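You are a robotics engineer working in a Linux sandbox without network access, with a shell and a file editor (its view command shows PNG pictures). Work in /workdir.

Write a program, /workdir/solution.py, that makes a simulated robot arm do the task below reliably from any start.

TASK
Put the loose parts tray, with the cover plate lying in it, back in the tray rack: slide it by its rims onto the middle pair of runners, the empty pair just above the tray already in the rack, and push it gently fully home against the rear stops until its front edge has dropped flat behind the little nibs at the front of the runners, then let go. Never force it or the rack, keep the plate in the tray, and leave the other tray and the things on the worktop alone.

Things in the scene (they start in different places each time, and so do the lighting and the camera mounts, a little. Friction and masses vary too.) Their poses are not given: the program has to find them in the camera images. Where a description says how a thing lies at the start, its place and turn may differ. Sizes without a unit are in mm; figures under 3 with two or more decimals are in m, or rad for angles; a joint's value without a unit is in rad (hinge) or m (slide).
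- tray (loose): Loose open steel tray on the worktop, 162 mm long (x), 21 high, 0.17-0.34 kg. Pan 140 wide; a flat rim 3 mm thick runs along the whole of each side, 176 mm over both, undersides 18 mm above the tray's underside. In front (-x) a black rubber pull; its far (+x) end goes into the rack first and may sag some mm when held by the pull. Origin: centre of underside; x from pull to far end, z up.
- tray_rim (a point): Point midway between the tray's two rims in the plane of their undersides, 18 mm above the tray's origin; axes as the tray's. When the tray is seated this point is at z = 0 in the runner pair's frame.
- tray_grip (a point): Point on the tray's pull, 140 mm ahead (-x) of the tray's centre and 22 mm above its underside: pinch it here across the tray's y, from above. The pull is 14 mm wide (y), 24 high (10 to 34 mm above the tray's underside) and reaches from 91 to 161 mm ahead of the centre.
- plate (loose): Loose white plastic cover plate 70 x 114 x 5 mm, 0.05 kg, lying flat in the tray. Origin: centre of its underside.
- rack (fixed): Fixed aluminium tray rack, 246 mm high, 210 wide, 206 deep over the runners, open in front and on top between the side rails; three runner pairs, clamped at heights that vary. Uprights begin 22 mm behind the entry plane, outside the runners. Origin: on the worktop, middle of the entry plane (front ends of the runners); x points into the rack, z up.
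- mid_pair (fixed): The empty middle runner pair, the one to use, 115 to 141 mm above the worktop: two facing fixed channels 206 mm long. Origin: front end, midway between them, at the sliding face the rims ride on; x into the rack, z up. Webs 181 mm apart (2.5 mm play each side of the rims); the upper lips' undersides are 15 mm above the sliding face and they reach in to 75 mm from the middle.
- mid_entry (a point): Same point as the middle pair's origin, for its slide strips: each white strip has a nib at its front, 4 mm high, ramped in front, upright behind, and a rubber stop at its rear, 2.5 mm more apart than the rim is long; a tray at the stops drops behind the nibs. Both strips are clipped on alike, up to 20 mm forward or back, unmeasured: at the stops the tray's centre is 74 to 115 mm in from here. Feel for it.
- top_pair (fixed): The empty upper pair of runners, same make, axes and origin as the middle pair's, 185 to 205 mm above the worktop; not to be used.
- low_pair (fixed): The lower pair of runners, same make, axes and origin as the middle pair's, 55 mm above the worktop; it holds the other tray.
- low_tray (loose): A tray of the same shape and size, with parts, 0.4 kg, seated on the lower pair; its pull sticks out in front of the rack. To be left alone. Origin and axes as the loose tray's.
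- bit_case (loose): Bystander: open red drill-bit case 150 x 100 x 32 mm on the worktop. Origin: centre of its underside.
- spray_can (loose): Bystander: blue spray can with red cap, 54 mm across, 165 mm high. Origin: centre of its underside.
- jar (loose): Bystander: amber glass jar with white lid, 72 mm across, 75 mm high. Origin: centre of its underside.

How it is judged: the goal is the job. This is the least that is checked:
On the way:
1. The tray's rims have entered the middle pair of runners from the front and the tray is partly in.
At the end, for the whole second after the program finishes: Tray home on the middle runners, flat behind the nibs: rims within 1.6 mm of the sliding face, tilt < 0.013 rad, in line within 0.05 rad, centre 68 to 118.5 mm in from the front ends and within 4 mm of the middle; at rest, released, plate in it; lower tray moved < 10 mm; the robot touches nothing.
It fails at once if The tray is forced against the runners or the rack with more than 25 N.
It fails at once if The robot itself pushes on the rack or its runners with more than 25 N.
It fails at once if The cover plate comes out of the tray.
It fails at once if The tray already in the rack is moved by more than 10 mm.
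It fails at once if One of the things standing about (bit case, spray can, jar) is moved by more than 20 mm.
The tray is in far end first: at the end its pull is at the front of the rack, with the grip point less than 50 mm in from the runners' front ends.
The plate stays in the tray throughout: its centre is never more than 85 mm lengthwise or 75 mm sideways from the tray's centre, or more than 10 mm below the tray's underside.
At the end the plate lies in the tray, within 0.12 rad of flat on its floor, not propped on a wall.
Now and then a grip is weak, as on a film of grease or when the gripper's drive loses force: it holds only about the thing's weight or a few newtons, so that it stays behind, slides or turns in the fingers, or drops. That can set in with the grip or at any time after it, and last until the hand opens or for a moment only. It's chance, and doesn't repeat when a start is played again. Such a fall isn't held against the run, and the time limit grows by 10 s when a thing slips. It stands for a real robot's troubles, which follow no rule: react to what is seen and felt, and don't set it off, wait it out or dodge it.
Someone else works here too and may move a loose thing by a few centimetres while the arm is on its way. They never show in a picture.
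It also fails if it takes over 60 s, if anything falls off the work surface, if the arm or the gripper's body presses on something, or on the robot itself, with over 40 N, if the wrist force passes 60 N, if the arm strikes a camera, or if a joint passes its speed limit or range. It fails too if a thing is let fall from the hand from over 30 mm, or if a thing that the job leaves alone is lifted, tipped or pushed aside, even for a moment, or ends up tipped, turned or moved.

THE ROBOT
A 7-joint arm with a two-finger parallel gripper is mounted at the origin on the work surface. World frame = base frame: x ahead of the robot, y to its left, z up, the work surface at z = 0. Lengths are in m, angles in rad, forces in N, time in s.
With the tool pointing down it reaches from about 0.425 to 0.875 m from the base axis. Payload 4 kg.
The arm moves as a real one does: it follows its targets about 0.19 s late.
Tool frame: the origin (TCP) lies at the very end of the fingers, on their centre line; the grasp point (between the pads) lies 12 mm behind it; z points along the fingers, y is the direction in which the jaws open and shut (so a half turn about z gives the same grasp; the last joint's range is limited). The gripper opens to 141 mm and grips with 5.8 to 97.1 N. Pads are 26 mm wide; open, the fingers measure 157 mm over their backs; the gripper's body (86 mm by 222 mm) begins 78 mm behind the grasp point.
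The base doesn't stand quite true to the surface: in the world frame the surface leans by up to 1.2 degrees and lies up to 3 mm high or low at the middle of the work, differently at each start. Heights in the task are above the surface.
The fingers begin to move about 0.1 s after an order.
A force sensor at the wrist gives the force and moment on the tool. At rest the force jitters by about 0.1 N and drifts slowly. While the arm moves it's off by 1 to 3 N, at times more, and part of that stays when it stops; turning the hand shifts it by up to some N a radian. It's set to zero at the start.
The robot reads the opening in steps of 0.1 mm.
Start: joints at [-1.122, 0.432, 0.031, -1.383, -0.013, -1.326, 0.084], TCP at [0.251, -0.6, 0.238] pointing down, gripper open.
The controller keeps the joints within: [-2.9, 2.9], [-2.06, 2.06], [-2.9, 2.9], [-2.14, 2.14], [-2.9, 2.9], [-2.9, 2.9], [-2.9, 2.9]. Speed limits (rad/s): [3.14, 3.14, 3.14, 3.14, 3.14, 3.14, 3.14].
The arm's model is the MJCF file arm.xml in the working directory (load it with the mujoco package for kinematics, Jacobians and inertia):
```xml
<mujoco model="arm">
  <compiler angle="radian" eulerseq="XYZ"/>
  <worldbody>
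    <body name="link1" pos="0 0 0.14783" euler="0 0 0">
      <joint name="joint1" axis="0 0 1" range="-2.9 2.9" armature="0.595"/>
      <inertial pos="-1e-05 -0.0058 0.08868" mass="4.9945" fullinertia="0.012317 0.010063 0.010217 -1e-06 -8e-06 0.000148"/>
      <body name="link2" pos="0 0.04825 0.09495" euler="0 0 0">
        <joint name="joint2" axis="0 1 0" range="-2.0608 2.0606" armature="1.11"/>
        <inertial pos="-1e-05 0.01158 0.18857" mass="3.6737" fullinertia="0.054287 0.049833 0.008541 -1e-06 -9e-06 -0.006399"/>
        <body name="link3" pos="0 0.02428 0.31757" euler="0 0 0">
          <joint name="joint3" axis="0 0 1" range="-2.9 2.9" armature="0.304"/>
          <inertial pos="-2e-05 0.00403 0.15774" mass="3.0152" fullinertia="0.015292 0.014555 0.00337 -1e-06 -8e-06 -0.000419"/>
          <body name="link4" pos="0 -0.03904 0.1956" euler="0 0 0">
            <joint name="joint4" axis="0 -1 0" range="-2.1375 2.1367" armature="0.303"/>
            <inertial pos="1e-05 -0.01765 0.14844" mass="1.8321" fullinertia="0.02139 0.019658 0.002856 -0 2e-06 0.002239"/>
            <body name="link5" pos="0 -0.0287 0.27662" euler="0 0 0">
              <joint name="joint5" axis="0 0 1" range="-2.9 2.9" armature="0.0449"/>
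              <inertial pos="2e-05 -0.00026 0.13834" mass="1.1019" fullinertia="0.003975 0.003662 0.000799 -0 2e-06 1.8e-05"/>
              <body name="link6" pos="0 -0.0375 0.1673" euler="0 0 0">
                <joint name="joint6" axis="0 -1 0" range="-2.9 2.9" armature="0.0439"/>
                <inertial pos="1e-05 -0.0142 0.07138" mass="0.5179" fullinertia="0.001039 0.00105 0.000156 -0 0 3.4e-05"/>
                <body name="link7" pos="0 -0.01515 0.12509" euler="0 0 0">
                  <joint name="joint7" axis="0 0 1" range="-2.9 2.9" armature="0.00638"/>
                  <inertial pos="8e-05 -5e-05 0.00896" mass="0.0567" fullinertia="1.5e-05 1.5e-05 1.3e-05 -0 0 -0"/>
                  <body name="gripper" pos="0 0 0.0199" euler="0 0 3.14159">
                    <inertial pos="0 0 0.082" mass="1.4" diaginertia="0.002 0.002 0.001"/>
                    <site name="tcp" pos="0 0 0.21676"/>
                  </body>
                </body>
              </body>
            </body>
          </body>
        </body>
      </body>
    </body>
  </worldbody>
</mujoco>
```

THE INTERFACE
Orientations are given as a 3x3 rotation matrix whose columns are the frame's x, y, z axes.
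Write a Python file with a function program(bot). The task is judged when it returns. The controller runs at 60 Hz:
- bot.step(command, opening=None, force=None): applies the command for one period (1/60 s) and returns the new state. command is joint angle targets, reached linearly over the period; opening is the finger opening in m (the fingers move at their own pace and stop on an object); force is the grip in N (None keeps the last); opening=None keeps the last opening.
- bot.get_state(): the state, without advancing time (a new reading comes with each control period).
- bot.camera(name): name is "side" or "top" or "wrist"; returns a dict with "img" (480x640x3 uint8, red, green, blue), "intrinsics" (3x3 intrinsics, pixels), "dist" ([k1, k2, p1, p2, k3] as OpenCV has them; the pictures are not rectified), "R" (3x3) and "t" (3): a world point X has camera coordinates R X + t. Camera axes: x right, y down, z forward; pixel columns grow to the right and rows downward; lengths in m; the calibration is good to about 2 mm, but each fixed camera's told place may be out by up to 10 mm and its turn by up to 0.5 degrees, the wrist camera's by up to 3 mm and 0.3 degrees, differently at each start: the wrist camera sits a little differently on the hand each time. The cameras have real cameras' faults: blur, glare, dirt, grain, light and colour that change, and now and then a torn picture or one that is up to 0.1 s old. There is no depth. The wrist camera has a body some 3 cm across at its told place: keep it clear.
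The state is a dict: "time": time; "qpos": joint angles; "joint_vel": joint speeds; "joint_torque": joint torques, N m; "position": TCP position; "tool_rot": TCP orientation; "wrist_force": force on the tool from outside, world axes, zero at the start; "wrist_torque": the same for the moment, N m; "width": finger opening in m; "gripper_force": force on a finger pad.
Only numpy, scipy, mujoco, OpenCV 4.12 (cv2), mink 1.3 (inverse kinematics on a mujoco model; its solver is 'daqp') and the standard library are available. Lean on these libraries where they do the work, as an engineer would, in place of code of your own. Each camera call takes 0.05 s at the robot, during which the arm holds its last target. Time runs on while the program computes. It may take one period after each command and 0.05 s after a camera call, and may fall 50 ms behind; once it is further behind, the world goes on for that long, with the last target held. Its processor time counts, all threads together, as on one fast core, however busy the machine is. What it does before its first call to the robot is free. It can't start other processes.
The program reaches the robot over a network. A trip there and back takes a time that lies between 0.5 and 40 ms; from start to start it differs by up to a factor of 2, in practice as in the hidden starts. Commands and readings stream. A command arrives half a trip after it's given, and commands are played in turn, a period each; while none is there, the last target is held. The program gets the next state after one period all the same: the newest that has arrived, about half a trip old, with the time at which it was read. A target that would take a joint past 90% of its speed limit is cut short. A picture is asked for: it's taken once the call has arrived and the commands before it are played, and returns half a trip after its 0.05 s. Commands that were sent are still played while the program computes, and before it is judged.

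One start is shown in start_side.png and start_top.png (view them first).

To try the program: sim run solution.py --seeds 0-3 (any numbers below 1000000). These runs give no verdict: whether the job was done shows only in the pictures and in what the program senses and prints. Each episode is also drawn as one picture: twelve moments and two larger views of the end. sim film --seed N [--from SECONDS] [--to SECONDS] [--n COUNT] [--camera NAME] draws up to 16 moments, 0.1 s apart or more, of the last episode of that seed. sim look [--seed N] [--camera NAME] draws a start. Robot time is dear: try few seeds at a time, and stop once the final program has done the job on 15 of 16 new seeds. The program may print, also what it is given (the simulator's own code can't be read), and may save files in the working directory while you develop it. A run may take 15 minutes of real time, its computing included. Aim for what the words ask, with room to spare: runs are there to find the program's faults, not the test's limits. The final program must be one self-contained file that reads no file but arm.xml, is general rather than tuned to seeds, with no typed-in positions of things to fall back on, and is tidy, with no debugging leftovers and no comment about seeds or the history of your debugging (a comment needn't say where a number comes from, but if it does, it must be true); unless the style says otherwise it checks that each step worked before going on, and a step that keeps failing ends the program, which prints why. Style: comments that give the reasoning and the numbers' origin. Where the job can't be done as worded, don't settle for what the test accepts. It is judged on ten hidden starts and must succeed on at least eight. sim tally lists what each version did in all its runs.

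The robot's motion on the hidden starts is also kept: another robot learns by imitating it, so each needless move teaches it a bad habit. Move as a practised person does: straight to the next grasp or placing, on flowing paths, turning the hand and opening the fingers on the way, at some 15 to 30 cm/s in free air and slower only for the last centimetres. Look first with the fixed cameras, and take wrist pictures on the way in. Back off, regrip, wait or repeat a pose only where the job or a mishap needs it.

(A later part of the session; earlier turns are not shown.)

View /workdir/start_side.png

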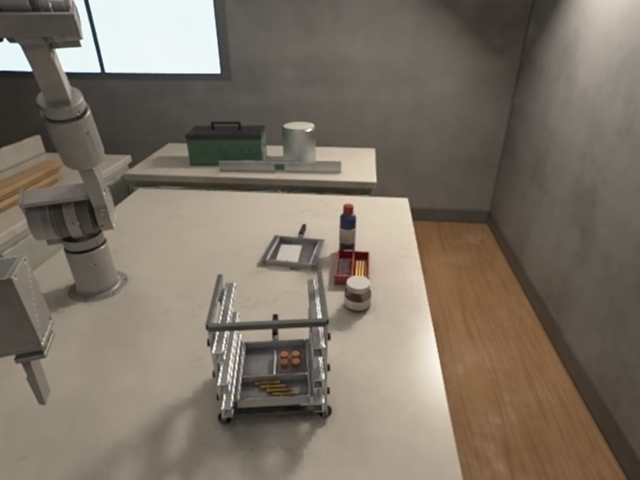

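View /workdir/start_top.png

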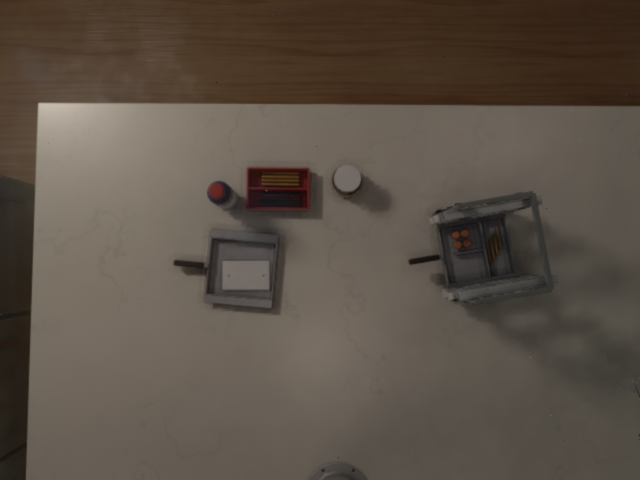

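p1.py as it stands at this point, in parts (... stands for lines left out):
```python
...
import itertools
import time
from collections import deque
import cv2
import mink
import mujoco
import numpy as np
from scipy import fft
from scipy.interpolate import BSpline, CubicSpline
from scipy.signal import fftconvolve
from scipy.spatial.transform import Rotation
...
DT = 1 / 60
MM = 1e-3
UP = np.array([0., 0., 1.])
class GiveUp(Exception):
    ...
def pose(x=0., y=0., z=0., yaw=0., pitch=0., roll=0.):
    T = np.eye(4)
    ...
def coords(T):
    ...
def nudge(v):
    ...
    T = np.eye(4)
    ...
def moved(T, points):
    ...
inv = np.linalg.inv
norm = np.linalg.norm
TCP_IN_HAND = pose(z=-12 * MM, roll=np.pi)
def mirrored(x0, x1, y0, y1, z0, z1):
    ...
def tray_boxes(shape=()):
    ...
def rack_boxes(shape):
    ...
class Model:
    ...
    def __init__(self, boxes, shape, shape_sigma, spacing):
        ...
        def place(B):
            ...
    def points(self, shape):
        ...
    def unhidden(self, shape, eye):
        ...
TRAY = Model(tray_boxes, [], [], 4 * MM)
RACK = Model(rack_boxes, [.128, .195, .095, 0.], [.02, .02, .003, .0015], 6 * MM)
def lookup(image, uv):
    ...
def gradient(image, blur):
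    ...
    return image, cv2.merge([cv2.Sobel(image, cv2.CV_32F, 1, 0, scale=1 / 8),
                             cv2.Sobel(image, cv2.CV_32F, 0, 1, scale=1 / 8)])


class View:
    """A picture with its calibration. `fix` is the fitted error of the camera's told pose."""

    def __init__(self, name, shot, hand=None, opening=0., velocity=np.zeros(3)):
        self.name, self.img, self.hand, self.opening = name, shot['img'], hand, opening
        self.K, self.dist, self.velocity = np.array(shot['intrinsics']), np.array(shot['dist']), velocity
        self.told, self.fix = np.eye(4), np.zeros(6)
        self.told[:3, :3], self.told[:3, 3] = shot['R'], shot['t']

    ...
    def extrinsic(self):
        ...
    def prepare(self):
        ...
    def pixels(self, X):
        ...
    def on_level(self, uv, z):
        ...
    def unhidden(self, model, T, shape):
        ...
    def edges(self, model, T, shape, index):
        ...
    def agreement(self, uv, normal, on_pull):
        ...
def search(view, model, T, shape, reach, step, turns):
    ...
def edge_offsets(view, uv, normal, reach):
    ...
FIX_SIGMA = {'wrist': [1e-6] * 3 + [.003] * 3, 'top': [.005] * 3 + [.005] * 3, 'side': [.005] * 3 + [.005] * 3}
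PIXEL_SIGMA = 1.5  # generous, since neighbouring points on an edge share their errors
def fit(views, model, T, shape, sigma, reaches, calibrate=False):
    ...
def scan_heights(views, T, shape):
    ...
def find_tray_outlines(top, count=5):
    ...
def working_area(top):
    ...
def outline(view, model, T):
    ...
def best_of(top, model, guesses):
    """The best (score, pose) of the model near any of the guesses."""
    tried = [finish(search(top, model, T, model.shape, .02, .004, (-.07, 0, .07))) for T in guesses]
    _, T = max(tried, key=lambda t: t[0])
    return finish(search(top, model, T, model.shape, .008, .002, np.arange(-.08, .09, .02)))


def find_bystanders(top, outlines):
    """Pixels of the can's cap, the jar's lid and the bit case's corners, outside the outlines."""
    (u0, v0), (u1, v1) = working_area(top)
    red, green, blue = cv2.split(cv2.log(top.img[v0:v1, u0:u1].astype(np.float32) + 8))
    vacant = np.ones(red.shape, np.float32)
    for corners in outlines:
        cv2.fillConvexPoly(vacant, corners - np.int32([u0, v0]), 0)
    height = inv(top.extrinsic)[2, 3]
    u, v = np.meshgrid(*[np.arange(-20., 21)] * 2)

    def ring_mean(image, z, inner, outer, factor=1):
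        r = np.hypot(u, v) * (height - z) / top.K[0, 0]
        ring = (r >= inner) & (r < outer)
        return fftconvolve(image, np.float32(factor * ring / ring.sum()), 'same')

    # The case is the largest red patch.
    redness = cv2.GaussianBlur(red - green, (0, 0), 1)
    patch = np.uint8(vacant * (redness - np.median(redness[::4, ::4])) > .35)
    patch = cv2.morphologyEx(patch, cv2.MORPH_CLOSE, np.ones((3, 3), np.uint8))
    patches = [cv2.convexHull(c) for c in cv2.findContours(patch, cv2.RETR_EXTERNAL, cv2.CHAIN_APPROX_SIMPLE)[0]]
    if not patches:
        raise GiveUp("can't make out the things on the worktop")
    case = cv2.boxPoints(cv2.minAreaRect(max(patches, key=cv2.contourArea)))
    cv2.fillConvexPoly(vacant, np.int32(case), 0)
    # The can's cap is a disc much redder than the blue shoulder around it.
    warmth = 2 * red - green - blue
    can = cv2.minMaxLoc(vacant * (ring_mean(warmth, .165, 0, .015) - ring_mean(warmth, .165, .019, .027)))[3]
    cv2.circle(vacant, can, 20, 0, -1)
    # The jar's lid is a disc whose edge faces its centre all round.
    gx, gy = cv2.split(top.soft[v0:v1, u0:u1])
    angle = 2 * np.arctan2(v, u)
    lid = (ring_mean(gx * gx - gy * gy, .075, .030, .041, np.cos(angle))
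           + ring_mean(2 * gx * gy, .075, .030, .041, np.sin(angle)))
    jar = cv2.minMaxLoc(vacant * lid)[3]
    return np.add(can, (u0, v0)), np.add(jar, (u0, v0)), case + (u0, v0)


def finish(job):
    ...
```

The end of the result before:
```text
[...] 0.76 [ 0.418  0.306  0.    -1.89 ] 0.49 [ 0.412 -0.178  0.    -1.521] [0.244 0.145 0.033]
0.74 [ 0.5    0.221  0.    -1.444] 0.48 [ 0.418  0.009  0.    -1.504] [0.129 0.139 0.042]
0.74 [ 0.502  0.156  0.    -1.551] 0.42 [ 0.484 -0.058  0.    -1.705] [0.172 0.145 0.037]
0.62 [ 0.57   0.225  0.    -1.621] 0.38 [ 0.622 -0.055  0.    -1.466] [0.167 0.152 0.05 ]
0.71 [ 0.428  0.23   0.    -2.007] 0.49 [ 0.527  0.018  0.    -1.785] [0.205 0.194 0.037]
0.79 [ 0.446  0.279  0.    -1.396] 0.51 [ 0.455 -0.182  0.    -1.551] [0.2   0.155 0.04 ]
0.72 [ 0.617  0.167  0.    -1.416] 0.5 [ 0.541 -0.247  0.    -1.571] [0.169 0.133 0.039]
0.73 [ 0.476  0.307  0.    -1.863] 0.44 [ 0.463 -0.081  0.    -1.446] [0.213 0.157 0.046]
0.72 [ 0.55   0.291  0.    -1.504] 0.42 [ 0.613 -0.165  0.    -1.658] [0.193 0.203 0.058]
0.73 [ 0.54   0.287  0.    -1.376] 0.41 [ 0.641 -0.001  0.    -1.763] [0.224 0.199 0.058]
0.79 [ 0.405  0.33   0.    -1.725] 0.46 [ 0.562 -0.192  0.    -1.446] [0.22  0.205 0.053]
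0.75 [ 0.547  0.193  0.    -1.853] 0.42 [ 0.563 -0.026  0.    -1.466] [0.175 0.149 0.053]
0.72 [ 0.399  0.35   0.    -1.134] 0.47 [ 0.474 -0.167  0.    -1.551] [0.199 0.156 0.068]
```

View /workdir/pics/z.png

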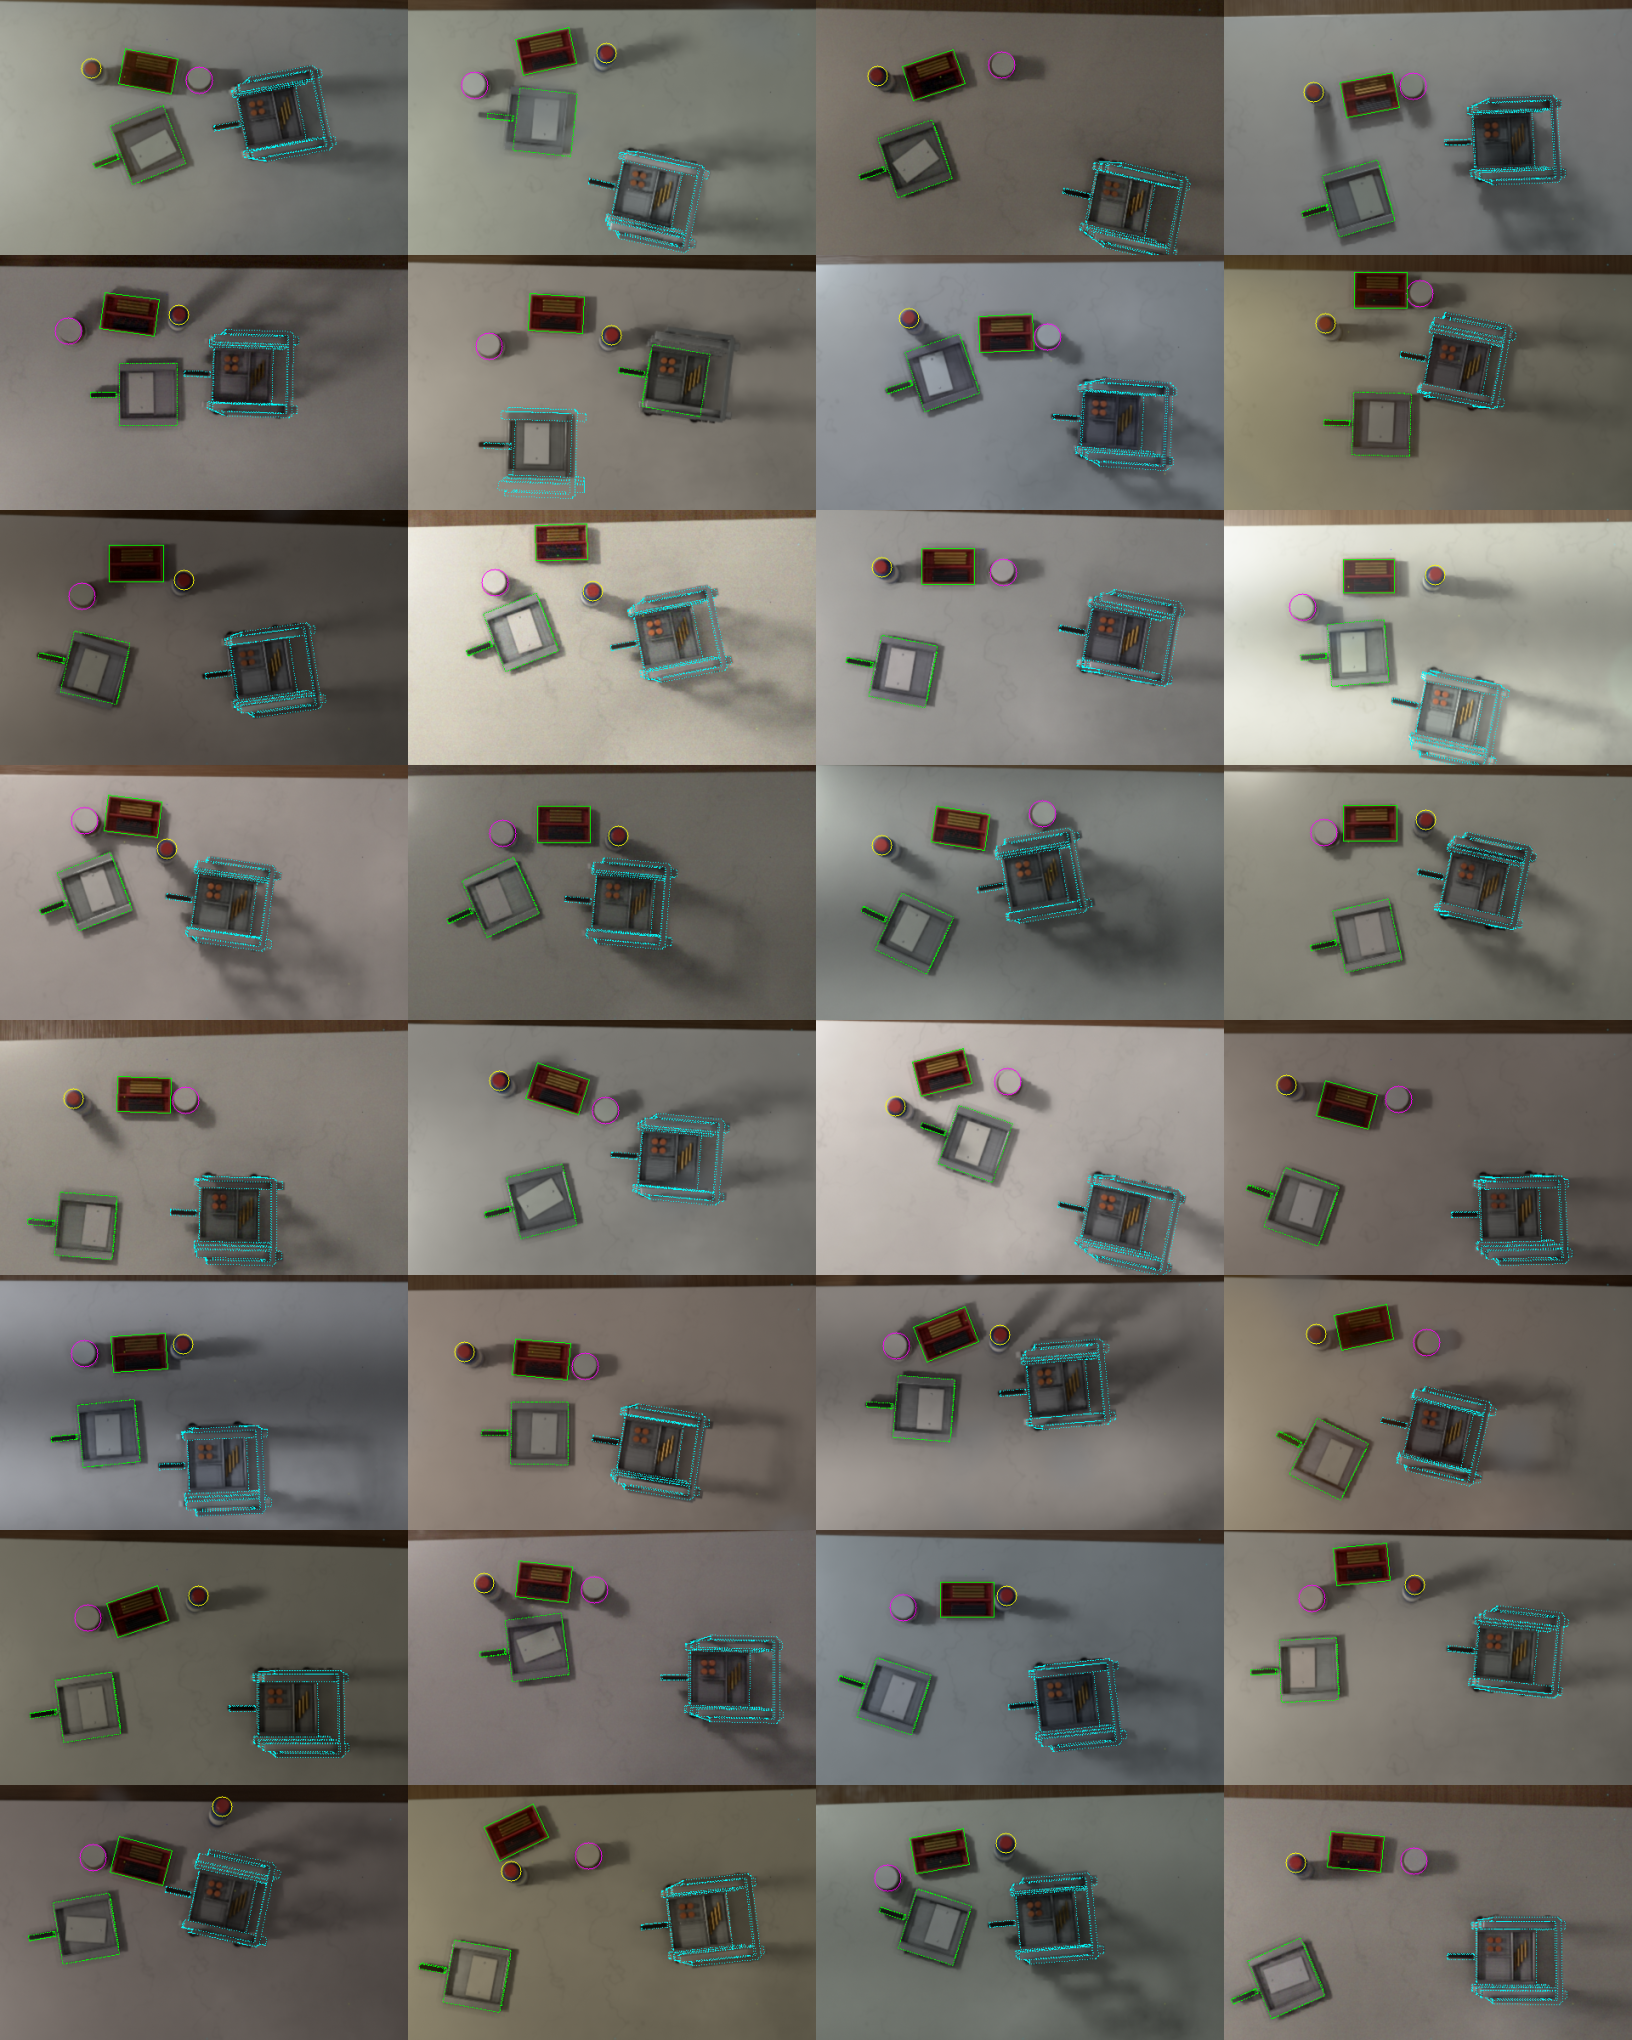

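```bash
cd /workdir; python - <<'E'
s=open('p1.py').read()
a=s.index("def find_bystanders")
s=s[:a]+'''def colourfulness(top, T):
    """How much the warmest spots in a tray at T stand out, from 0 to 1."""
    line = np.linspace(-.06, .06, 40)
    floor = np.stack([*np.meshgrid(line, line), np.full((40, 40), .03)], -1)
    colour = np.log(lookup(top.img, top.pixels(moved(top.extrinsic @ T, floor))) + 8.)
    warmth = colour[..., 0] - colour[..., 2]
    return min(1, (np.percentile(warmth, 97) - np.median(warmth)) / .3)


'''+s[a:]
s=s.replace(", velocity=np.zeros(3)","").replace("self.K, self.dist, self.velocity = np.array(shot['intrinsics']), np.array(shot['dist']), velocity","self.K, self.dist = np.array(shot['intrinsics']), np.array(shot['dist'])")
open('p1.py','w').write(s)
E
cat > p2.py <<'E'


# ------------------------------------------------------------------------------------ planning

OPEN = 46 * MM  # 16 mm to spare on each side of the pull
# Gripper body, fingers when opened by OPEN, and the wrist camera, in the hand frame.
HAND_BOXES = MM * np.array([[[-43, -111, 78], [43, 111, 200]], [[-13, -32, -12], [13, 32, 78]],
                            [[55, 3, 170], [85, 33, 200]]])
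LOAD_BOXES = MM * np.array([[[-81, -70, 0], [81, 70, 21]], [[-81, -88, 18], [81, 88, 21]],
                            [[-161, -7, 10], [-81, 7, 34]]])


def gap(poses, boxes, spheres):
    """Least distance between boxes, at any of the poses, and spheres (x, y, z, radius)."""
    poses = np.float32(poses)
    X = (np.float32(spheres[:, :3]) - poses[:, None, :3, 3]) @ poses[:, :3, :3]
    least = np.inf
    for low, high in np.float32(boxes):
        outside = np.maximum(np.maximum(low - X, X - high), 0)
        least = min(least, (np.sqrt(np.einsum('ijk,ijk->ij', outside, outside)) - spheres[:, 3]).min())
    return least


def curve(controls, count):
    """Points on the clamped B-spline of control coords: smooth, and never overshooting them."""
    degree = min(3, len(controls) - 1)
    knots = np.r_[[0] * degree, np.linspace(0, 1, len(controls) - degree + 1), [1] * degree]
    return BSpline(knots, np.array(controls), degree)(np.linspace(0, 1, count))


def poses_along(path):
    T = np.tile(np.eye(4), (len(path), 1, 1))
    T[:, :3, :3], T[:, :3, 3] = Rotation.from_euler('ZYX', path[:, 3:]).as_matrix(), path[:, :3]
    return T


def stride(path):
    """Lengths of a path's steps; a turn counts as the travel of a point 0.2 m out."""
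    return norm(np.diff(path, axis=0) * [1, 1, 1, .2, .2, .2], axis=1) + 1e-9


def timed(controls, speed, accel=.7, end_speed=0.):
    """Hand coords for each control period; speed is a number or a function of the path's points."""
    path = curve(controls, 200)
    ds = stride(path)
    bend = norm(np.diff(np.diff(path[:, :3], axis=0) / ds[:, None], axis=0), axis=1) / ds[1:]
    v = np.minimum(speed(path) if callable(speed) else speed, np.r_[0, np.sqrt(accel / (bend + 1e-6)), end_speed])
    for i in range(1, len(v)):
        v[i] = min(v[i], np.sqrt(v[i - 1] ** 2 + 2 * accel * ds[i - 1]))
    for i in range(len(v) - 2, -1, -1):
        v[i] = min(v[i], np.sqrt(v[i + 1] ** 2 + 2 * accel * ds[i]))
    t = np.r_[0, np.cumsum(2 * ds / (v[1:] + v[:-1]))]
    return CubicSpline(t, path)(np.linspace(0, t[-1], int(t[-1] / DT) + 2)[1:])


def raised(at, dz):
    return at + np.r_[0, 0, dz, 0, 0, 0]


# ----------------------------------------------------------------------------------------- arm

class Arm:
    """Streams hand poses to the robot, and does background work in each period's spare time."""

    def __init__(self, bot):
        model = mujoco.MjModel.from_xml_path('arm.xml')
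        self.joints = mink.Configuration(model)
        self.reach = mink.FrameTask('tcp', 'site', position_cost=1., orientation_cost=.5)
        # The spare freedom keeps the elbow upright, and the last joint clear of its limit.
        self.elbow = mink.PostureTask(model, 1e-3 * np.eye(7)[2])
        self.elbow.set_target(np.zeros(7))
        self.unwind = mink.PostureTask(model, 2e-3 * np.eye(7)[6])
        self.unwind.set_target(2.4 * np.eye(7)[6])
        self.limits = [mink.ConfigurationLimit(model, min_distance_from_limits=.02)]
        self.jobs = deque()
        self.bot, self.state = bot, bot.get_state()
        self.joints.update(self.state['qpos'])
        self.target = coords(self.hand)
        self.opening = self.force = None
        self.woke = time.process_time()

    @property
    def hand(self):
        T = np.eye(4)
        T[:3, :3], T[:3, 3] = self.state['tool_rot'], self.state['position']
        return T @ inv(TCP_IN_HAND)

    def step(self, target=None):
        """One control period towards the hand coords target (None holds the last one)."""
        if target is not None:
            self.target = np.array(target)
            self.reach.set_target(mink.SE3.from_matrix(pose(*target) @ TCP_IN_HAND))
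            for _ in range(2):
                tasks = [self.reach, self.elbow] + [self.unwind] * int(self.joints.q[6] > 2.4)
                change = mink.solve_ik(self.joints, tasks, 1., 'daqp', damping=4e-5, limits=self.limits)
                self.joints.integrate_inplace(change * min(1, .02 / (abs(change).max() + 1e-9)), 1.)
            if norm(self.reach.compute_error(self.joints)[:3]) > .02:
                raise GiveUp("the way leads out of the arm's reach")
        while self.jobs and time.process_time() - self.woke < .6 * DT:
            if next(self.jobs[0], StopIteration) is StopIteration:
                self.jobs.popleft()
        self.state = self.bot.step(self.joints.q.copy(), self.opening, self.force)
        self.woke = time.process_time()

    def wait(self, seconds, until=lambda: False):
        for _ in range(round(seconds / DT)):
            if until():
                return True
            self.step()
        return until()

    def move(self, *controls, speed):
        for target in timed([self.target, *controls], speed):
            self.step(target)

    def look(self, name):
        shot = self.bot.camera(name)
        self.state = self.bot.get_state()
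        self.woke = time.process_time()
        return View(name, shot, self.hand, self.state['width'])


class Correction:
    """An offset to a planned route that glides to each new value (critically damped)."""

    def __init__(self):
        self.wanted, self.value, self.rate = np.zeros((3, 6))

    def advance(self):
        self.rate = self.rate + DT * (81 * (self.wanted - self.value) - 18 * self.rate)
        self.value = self.value + DT * self.rate
        return self.value

    @property
    def left(self):
        return stride([self.wanted, self.value])[0]
E
cat > p3.py <<'E'


# ----------------------------------------------------------------------------------------- job

CRUISE = .28
GRIP_FORCE = 90.
GRIP_HEIGHT = 23 * MM
GRIP_X, TILT = -143 * MM, np.radians(18)
FLOAT = 7.5 * MM
RIM = 18 * MM
HALF = 81 * MM


def grip_pose(x=GRIP_X, tilt=TILT):
    return pose(x, 0, GRIP_HEIGHT, pitch=-tilt)


class Job:

    def __init__(self, bot):
        self.arm = Arm(bot)

    def survey(self):
        top = self.top = self.arm.look('top')
        finish(top.prepare())
        outlines = find_tray_outlines(top)
        score, self.rack = best_of(top, RACK, [T @ pose(-RACK.shape[2]) for T in outlines if colourfulness(top, T) > .5])
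        self.shape = RACK.shape
        score, self.tray = best_of(top, TRAY, [T for T in outlines if norm((inv(self.rack) @ T)[:2, 3] - RACK.shape[2:]) > .15])
        self.bystanders = find_bystanders(top, [outline(top, RACK, self.rack), outline(top, TRAY, self.tray)])
        self.wrist_fix = np.zeros(6)
        self.place_obstacles()

    def place_obstacles(self):
        can, jar, case = self.bystanders
        can, jar = self.top.on_level(can, .165)[:2], self.top.on_level(jar, .075)[:2]
        a, b, _, d = [self.top.on_level(corner, .032)[:2] for corner in case]
        spheres = [[*can, z, .027] for z in np.linspace(.027, .112, 10)]
        spheres += [[*can, z, .019] for z in np.linspace(.13, .151, 4)]
        spheres += [[*jar, .039, .036]]
        spheres += [[*jar + .028 * np.array([np.cos(t), np.sin(t)]), .067, .009] for t in np.arange(16) * np.pi / 8]
        spheres += [[*a + s * (b - a) + t * (d - a), .016, .017]
                    for s, t in itertools.product(np.linspace(.1, .9, 6), repeat=2)]
        self.things = np.array(spheres)
        X = RACK.points(self.shape)
        X = np.vstack([X[(X[:, 0] < .025) | (X[:, 2] > .24)][::3],
                       [[-.02, y, self.shape[0]] for y in (-.09, -.075, .075, .09)]])
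        self.obstacles = np.vstack([self.things, np.c_[moved(self.rack, X), np.full(len(X), MM)]])

    def measure_rack(self, views):
        guess, alone = self.rack, []
        for view in views:
            yield from view.prepare()
            score, T = yield from search(view, RACK, guess, self.shape, .033, .003, (-.04, -.02, 0, .02, .04))
            T, _, found = yield from fit([view], RACK, T, self.shape, [.01, .01, .003, .01, .01, .02], (5, 4, 3))
            alone.append(T)
            print('  alone', round(score, 2), np.round(found, 2), coords(T) * 1e3)
        places = np.array([moved(T, np.array([.05, 0, .18])) for T in alone])
        off = norm(places - np.median(places, 0), axis=1)
        T = alone[off.argmin()]
        views = [v for v, o in zip(views, off) if o < 5 * MM]
        shape = yield from scan_heights(views, T, self.shape)
        T, shape, found = yield from fit(views, RACK, T, shape, [.01, .01, .01, .015, .015, .02], (4, 3, 3), True)
        shape = yield from scan_heights(views, T, shape)
        T, shape, found = yield from fit(views, RACK, T, shape, [.01, .01, .01, .015, .015, .02], (3, 2.5, 2, 2, 2), True)
        self.wrist_fix = views[0].fix
        print('rack', self.arm.state['time'], coords(T) * 1e3, shape * 1e3, np.round(found, 2), views[0].fix * 1e3, off * 1e3)
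        # The rack, now known, shows where the top camera really is.
        seen, _, _ = yield from fit([self.top], RACK, self.rack, shape, [.01, .01, 1e-6, 1e-6, 1e-6, .02], (3, 2, 2))
        error = pose(*coords(T)[[0, 1, 2, 3]]) @ inv(seen)
        self.top.told = self.top.told @ inv(error)
        self.tray = error @ self.tray
        self.rack, self.shape = T, shape
        self.place_obstacles()

    def measure_tray(self, view, level):
        view.fix = self.wrist_fix
        yield from view.prepare()
        x, y, _, yaw = coords(inv(self.rack) @ self.tray)[:4]
        T = self.rack @ pose(x, y, level, yaw)
        score, T = yield from search(view, TRAY, T, TRAY.shape, .06, .003, np.arange(-.3, .31, .06))
        score, T = yield from search(view, TRAY, T, TRAY.shape, .006, .0015, np.arange(-.04, .05, .02))
        T, _, found = yield from fit([view], TRAY, T, TRAY.shape, [.01, .01, .003, .002, .002, .03], (6, 4, 3, 2.5, 2))
        print('tray', self.arm.state['time'], round(score, 2), np.round(found, 2), coords(inv(self.rack) @ T) * 1e3, (T - self.tray)[:3, 3] * 1e3)
        self.tray = T

    def measure_hold(self, view):
        view.fix = self.wrist_fix
        yield from view.prepare()
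        T = view.hand @ self.hold
        self.hold_view = view

    def run(self):
        arm = self.arm
        self.survey()
        rack = self.rack
        grip = grip_pose()
        goal = coords(self.tray @ grip)
        side = np.clip((inv(rack) @ arm.hand)[1, 3], -.12, .12)
        look = np.radians(28)
        first = coords(rack @ pose(.2, side, .35, pitch=-look / 2))
        controls = [arm.target, raised(arm.target, .05) + .1 * (first - arm.target), first,
                    coords(rack @ pose(.03, side / 3, .325, pitch=-look)),
                    coords(rack @ pose(-.17, 0, .27, pitch=-look)), raised(goal, .21), raised(goal, .09), goal]

        def speed(path):
            return np.minimum(CRUISE, .05 + 1.3 * norm(path[:, :3] - goal[:3], axis=1))
        route = timed(controls, speed)
        print('route', len(route) * DT, gap(poses_along(route[::8]), HAND_BOXES, self.obstacles), gap(poses_along(route[:90:4]), HAND_BOXES*[1,1,1]+[[0,-.05,0],[0,.05,0]], self.obstacles))
        arm.opening, arm.force = OPEN, 40.
        marks, heights, views = deque([.02, -.045, -.105, -.16]), deque([.17, .08]), []
        correction = Correction()
        for target in route:
            while not marks and target[2] - goal[2] < .03 and (arm.jobs or correction.left > 2 * MM):
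                arm.step(last + correction.advance())
                correction.wanted = coords(self.tray @ grip) - goal
            last = target
            arm.step(target + correction.advance())
            correction.wanted = coords(self.tray @ grip) - goal
            if marks and (inv(rack) @ arm.hand)[0, 3] < marks[0]:
                marks.popleft()
                views.append(arm.look('wrist'))
                if not marks:
                    arm.jobs.append(self.measure_rack(views))
            elif not marks and heights and arm.hand[2, 3] - goal[2] < heights[0]:
                heights.popleft()
                arm.jobs.append(self.measure_tray(arm.look('wrist'), 0))
        while norm(arm.hand[:3, 3] - arm.target[:3]) > 2 * MM or correction.left > .5 * MM:
            arm.step(goal + correction.advance())
        print('close', arm.state['time'])
        arm.opening, arm.force = 0., GRIP_FORCE
        arm.wait(1.5, lambda: arm.state['gripper_force'] > .7 * GRIP_FORCE)
        print('closed', arm.state['time'], arm.state['width'])
        self.hold = inv(grip)
        start = arm.target
        self.lane = self.rack @ pose(0, 0, self.shape[0] - RIM)
        at = pose(-HALF - .032, 0, FLOAT)
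        goal = coords(self.lane @ at @ grip)
        route = timed([start, raised(start, .04), raised(start, .12), coords(self.lane @ pose(-.03, 0, .005) @ at @ grip), goal], CRUISE * .85, .5)
        print('carry', len(route) * DT, gap(poses_along(route[::4]) @ self.hold, LOAD_BOXES, self.obstacles))
        correction = Correction()
        for i, target in enumerate(route):
            arm.step(target + correction.advance())
            if i == 40:
                self.see_hold()
        arm.wait(.4)
        self.see_hold()
        self.probe(at)

    def see_hold(self):
        view = self.arm.look('wrist')
        view.fix = self.wrist_fix
        finish(view.prepare())
        hand = inv(view.told) @ self.mount
        T, _, found = finish(fit([view], TRAY, hand @ self.hold, TRAY.shape, [.005, .003, .003, .002, .03, .005], (10, 7, 5, 3, 2.5, 2)))
        self.hold = inv(hand) @ T
        print('hold', self.arm.state['time'], np.round(found, 2), coords(grip_pose() @ self.hold) * 1e3)


def program(bot):
    Job(bot).run()
E
cat > devlog.py <<'E'
import pickle,os,time,numpy as np
class Log:
    def __init__(s,bot): s.bot=bot;s.steps=[];s.shots=[];s.notes={}
    def step(s,q,opening=None,force=None):
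        st=s.bot.step(q,opening,force);s.steps.append((q,opening,force,st));return st
    def get_state(s): return s.bot.get_state()
    def camera(s,n):
        a=s.bot.get_state();c=s.bot.camera(n);s.shots.append((n,c,a,s.bot.get_state(),len(s.steps)));return c
    def save(s):
        f=f'/workdir/data/log_{int(time.time())%100000}_{os.getpid()}.pkl';pickle.dump((s.steps,s.shots,s.notes),open(f,'wb'));print('log',f)
E
cat > devtail.py <<'E'

import sys; sys.path.insert(0,'/workdir')
from devlog import Log
np.set_printoptions(linewidth=200,suppress=True,precision=1)
class Dev(Job):
    def survey(s):
        s.arm.wait(.2)
        v=s.arm.look('wrist'); s.mount=v.told@v.hand; s.arm.look('side')
        Job.survey(s)
    def probe(s,at):
        arm=s.arm; c=coords(at)
        def go(c): arm.step(coords(s.lane@pose(*c)@inv(s.hold)))
        def act(): return coords(inv(s.lane)@arm.hand@s.hold)*1e3
        def F(): return s.lane[:3,:3].T@arm.state['wrist_force']
        def mean():
            f=[]
            for i in range(8): arm.step(); f.append(F())
            return np.mean(f,0)
        arm.move(coords(s.lane@at@inv(s.hold)),speed=.05); arm.wait(.4)
        def slide(axis,to,v,thr,name):
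            f0=mean(); sg=np.sign(to-c[axis]); fs=deque([f0]*3,3)
            while (to-c[axis])*sg>0:
                c[axis]+=sg*v*DT; go(c); fs.append(F())
                if -sg*(np.mean(fs,0)-f0)[axis]>thr:
                    a=act(); pk=[]
                    c[axis]=a[axis]*1e-3
                    for i in range(18): go(c); pk.append(-sg*(F()-f0)[axis])
                    print(name,round(arm.state['time'],2),'contact',a,'peak',round(max(pk),1),'end',round(pk[-1],1),act()[axis].round(1)); return True
            arm.wait(.3); print(name,round(arm.state['time'],2),'free',act(),F()-f0); return False
        if slide(0,-HALF+.012,.015,4,'enter'): return
        for ax,d,thr,n in ((1,.007,1.5,'left'),(1,-.007,1.5,'right'),(2,.012,1.2,'up'),(2,-.012,1.2,'down')):
            if ax==2 and d<0: slide(0,-HALF+.05,.04,4,'in')
            c0=c[ax]; slide(ax,c0+d,.005,thr,n); c[ax]=c0
            for i in range(22): go(c)
        slide(0,.066,.06,6,'in')
        for ax,d,thr,n in ((1,.007,2,'left'),(1,-.007,2,'right')):
            c0=c[ax]; slide(ax,c0+d,.005,thr,n); c[ax]=c0
            for i in range(22): go(c)
        slide(0,.12,.012,4,'stop'); c[0]-=.0005
        slide(2,-.006,.008,3,'seat'); s.see_hold()
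        arm.opening=OPEN; arm.wait(.5); s.see_hold()
        arm.move(coords(pose(*arm.target)@pose(z=.06)),speed=.15); arm.wait(.3); arm.look('wrist')
def program(bot):
    b=Log(bot)
    try: Dev(b).run()
    finally: b.save()
E
cat p1.py p2.py p3.py devtail.py > dev.py; sim run dev.py --seeds 0-2
```

```text
seed 0: ran (36.42 s, 0.08 s of it while the program computed)
  peaks (forces smoothed over 0.04 s; joint_speed as a share of its limit): {'wrist_N': 12.71, 'joint_speed': 0.38}
  printed:
    route 5.25 0.008140645533800126 0.08332499319314957
      alone 0.27 [0.4] [  450.6   -65.8     0.4 -1777.6    -4.1     3.6]
      alone 0.36 [0.4] [  450.9   -68.3    -1.3 -1777.2    -2.2     8.1]
      alone 0.28 [0.4] [  452.6   -65.9    -0.7 -1785.6     7.9     9.2]
      alone 0.21 [0.4] [  453.3   -70.7     4.2 -1786.4    -0.7    -2.2]
    rack 4.7083 [  452.    -67.      2.3 -1787.      1.4     7. ] [137.8 199.1  96.7  -0.6] [0.4 0.4 0.4] [ 0.   0.  -0.  -4.  -0.9 -6.9] [2.4 1.2 0.9 6.4]
    tray 5.4333 0.37 [0.4] [-240.8  133.2   -3.4  133.3    0.4    0.6] [ 5.  20.1 -2.1]
    tray 5.8833 0.44 [0.3] [-240.6  131.2    2.3  116.2   -0.4   -0.4] [-2.   0.3  5.6]
    close 6.85
    closed 7.2333 0.013616
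    carry 1.6333333333333333 0.012059910386800765
    hold 7.975 [0.3] [ -0.5  -0.6  -1.9   2.5 -42.3  -0.4]
    hold 9.3833 [0.5] [ -1.8  -1.1  -2.   -0.5 -24.9  -1.4]
    enter 13.38 free [-69.2   0.    7.5  -0.1   0.    0. ] [ 0.4 -0.1 -0.1]
    left 15.13 contact [-69.    4.6   7.4  -2.1   0.1  -0.8] peak 2.4 end 2.1 4.9
    right 16.87 contact [-69.2  -2.4   7.7   4.4   0.3   0.6] peak 2.7 end 2.7 -2.6
    up 19.1 contact [-69.   -0.   13.5   0.2   0.1  -0.2] peak 2.1 end 1.7 13.7
    in 20.85 free [-31.5  -0.    7.5  -0.3   0.    0.1] [ 0.3 -0.3  0.4]
    down 22.23 contact [-31.    0.3   4.8   0.1   1.    1.8] peak 1.7 end 1.7 4.6
    in 24.65 free [66.   0.4  7.4  2.1  0.  -1.4] [-0.  -0.4 -0.2]
    left 26.22 contact [65.6  2.5  7.4 -7.4  1.2  0.8] peak 3.7 end 3.2 2.8
    right 27.82 contact [65.9 -2.2  7.7  1.4  0.1  0.9] peak 3.6 end 3.4 -2.3
    stop 32.57 contact [110.3  -0.    7.2   0.4   1.1   0. ] peak 7.4 end 5.9 110.3
    seat 33.52 contact [110.    0.3   6.6  -1.5   1.1   3.6] peak 5.7 end 5.3 6.4
    hold 33.5833 [0.3] [-4.8  0.1  2.6 -4.4 60.8 -1.9]
    hold 34.1417 [0.2] [-3.6 -0.9  9.5 -8.3 31.7 -2.5]
    log /workdir/data/log_18736_5410.pkl
seed 1: ran (35.16 s, 0.12 s of it while the program computed)
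  peaks (forces smoothed over 0.04 s; joint_speed as a share of its limit): {'wrist_N': 17.98, 'joint_speed': 0.33}
  printed:
    route 5.366666666666666 0.06097240576148033 0.07516268843412399
      alone 0.32 [0.5] [  570.9  -173.3    -2.1 -1546.9   -17.4   -18.6]
      alone 0.33 [0.4] [  568.1  -171.1     0.5 -1520.2    -4.7    -9.1]
      alone 0.29 [0.4] [  570.2  -170.6    -1.3 -1532.     -6.4    -4.2]
      alone 0.21 [0.4] [  570.7  -168.8     3.9 -1531.3     6.2    -3.1]
    rack 4.5833 [  569.7  -168.6     3.7 -1546.5     3.4   -13. ] [135.7 202.2  93.9  -0.4] [0.5 0.4 0.4 0.4] [  0.   -0.    0.   -0.1   0.4 -13. ] [2.6 1.2 1.  3.7]
    tray 5.5583 0.56 [0.4] [-317.6 -142.7    2.7  227.1   -0.7   -0.3] [2.7 6.9 5.6]
    tray 6.0583 0.45 [0.3] [-316.8 -143.7   -4.9  231.7   -0.2    0.2] [-1.1 -0.8 -7.5]
    close 7.025
    closed 7.4083 0.013616
    carry 1.9833333333333334 0.012249849900603293
    hold 8.1417 [0.2] [  1.8   1.5  -0.5   2.2 -60.6  -0.6]
    hold 9.8917 [0.2] [-1.3  2.  -8.1 -2.  30.4 -0.7]
    enter 13.89 free [-69.1  -0.    7.5  -0.1  -0.    0. ] [-0.1  0.1 -0.3]
    left 15.72 free [-69.    6.9   7.5  -0.   -0.    0. ] [ 0.6 -0.3  0.2]
    right 17.93 free [-68.9  -6.9   7.6   0.1  -0.2   0.1] [-0.4  0.2  0.1]
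    up 20.56 contact [-69.1  -0.   15.4   1.6   0.4  -1.3] peak 2.0 end 2.0 15.6
    in 22.31 free [-29.4  -0.6   7.5  -3.8  -0.   -0. ] [ 0.2  0.2 -0.2]
    down 25.14 free [-31.    0.   -4.4   0.   -0.   -0. ] [0.  0.3 0.2]
    in 27.52 contact [51.  -0.3  5.9  0.5  3.  -1.1] peak 7.0 end 1.0 55.8
    left 28.46 contact [51.4 -0.2  8.  -0.1 -1.6 -1.3] peak 2.5 end 2.3 0.3
    right 29.51 contact [50.9  0.9  7.9  1.8  0.   1.8] peak 2.9 end 1.9 0.8
    stop 31.38 contact [59.1  0.1  6.5  1.   2.8 -0.9] peak 4.5 end 0.7 59.6
    seat 32.27 contact [59.4  0.1  6.7 -0.9 -1.6  0.5] peak 5.7 end 5.7 6.5
    hold 32.3333 [0.3] [-3.3  2.  -2.8 -9.1 14.4 -1.5]
    hold 32.8833 [0.1] [-7.   2.8 -2.  -9.  22.9 -1.5]
    log /workdir/data/log_18738_5412.pkl
seed 2: ran (36.45 s, 0.15 s of it while the program computed)
  peaks (forces smoothed over 0.04 s; joint_speed as a share of its limit): {'wrist_N': 19.98, 'joint_speed': 0.44}
  printed:
    route 5.416666666666667 0.06294574791193008 0.06877998465299606
      alone 0.24 [0.4] [  425.1  -243.5     0.5 -1751.5     1.9     7.4]
      alone 0.26 [0.3] [  426.9  -246.5     1.4 -1762.     -3.5    11.4]
      alone 0.24 [0.4] [  426.1  -241.6    -3.6 -1749.8     6.7    -4.8]
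      alone 0.19 [0.4] [  424.9  -250.3    -1.2 -1746.5    11.9    -1.7]
    rack 4.1667 [  429.   -238.6     3.2 -1757.3    16.     19.4] [119.4 195.9  95.2   0.2] [0.3 0.2 0.3] [ 0.  -0.   0.   7.3  1.2 -5.6] [1.8 2.4 4.1 8.1]
    tray 5.575 0.59 [0.4] [-474.6   -0.7    5.2  518.1   -0.4   -0.6] [  3.1 -15.8  12.8]
    tray 6.1083 0.49 [0.3] [-475.6   -0.8    1.   525.5    0.    -0.4] [ 0.2  1.1 -4.2]
    close 6.9917
    closed 7.375 0.013616
    carry 2.35 0.011999993748962878
    hold 8.1167 [0.2] [   2.4    0.    -0.3    1.8 -126.9   -0.8]
    hold 10.25 [0.4] [   6.2   -1.6   -1.2   -1.3 -235.5    0.2]
    enter 15.28 free [-69.2   0.    7.5  -0.   -0.1   0. ] [-0.2 -0.7 -0. ]
    left 17.12 free [-69.    6.9   7.5  -0.   -0.    0. ] [ 0.2  0.2 -0.1]
    right 19.32 free [-69.   -7.    7.5  -0.2   0.1   0. ] [-0.4 -0.   0.3]
    up 22.52 free [-69.    0.   19.4  -0.   -0.    0. ] [ 0.1  0.1 -0.1]
    in 24.27 free [-31.4  -0.    7.4  -0.1  -0.3  -0.3] [-0.4  0.2 -0.4]
    down 26.42 contact [-30.8   0.1   0.1   0.2  -0.4   0.2] peak 1.6 end 1.4 -0.2
    in 28.83 free [62.3 -1.3  5.4  1.8  4.  -3.7] [-6.5  0.  -8.8]
    left 29.88 contact [65.2 -0.7  5.4 -3.8  4.1 -3.3] peak 3.0 end 2.4 -0.0
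    right 31.57 contact [65.2  0.4  7.7  7.   0.5  6. ] peak 2.0 end 1.0 0.3
    stop 32.67 contact [65.3  0.4  7.8 10.4  1.3  4. ] peak 5.9 end 0.9 65.2
    seat 33.5 contact [65.1  0.1  7.7  8.8  0.3  2.7] peak 4.6 end 3.8 7.6
    hold 33.5583 [0.3] [   2.7   -1.    -3.     4.8 -248.1   -1.5]
    hold 34.1167 [0.1] [   1.6    0.2   -0.6    7.4 -235.2   -3. ]
    log /workdir/data/log_18752_5413.pkl
seed 0 drawn, picture: /workdir/pics/film_12_0.png
seed 1 drawn, picture: /workdir/pics/film_12_1.png
seed 2 drawn, picture: /workdir/pics/film_12_2.png
3 run
```

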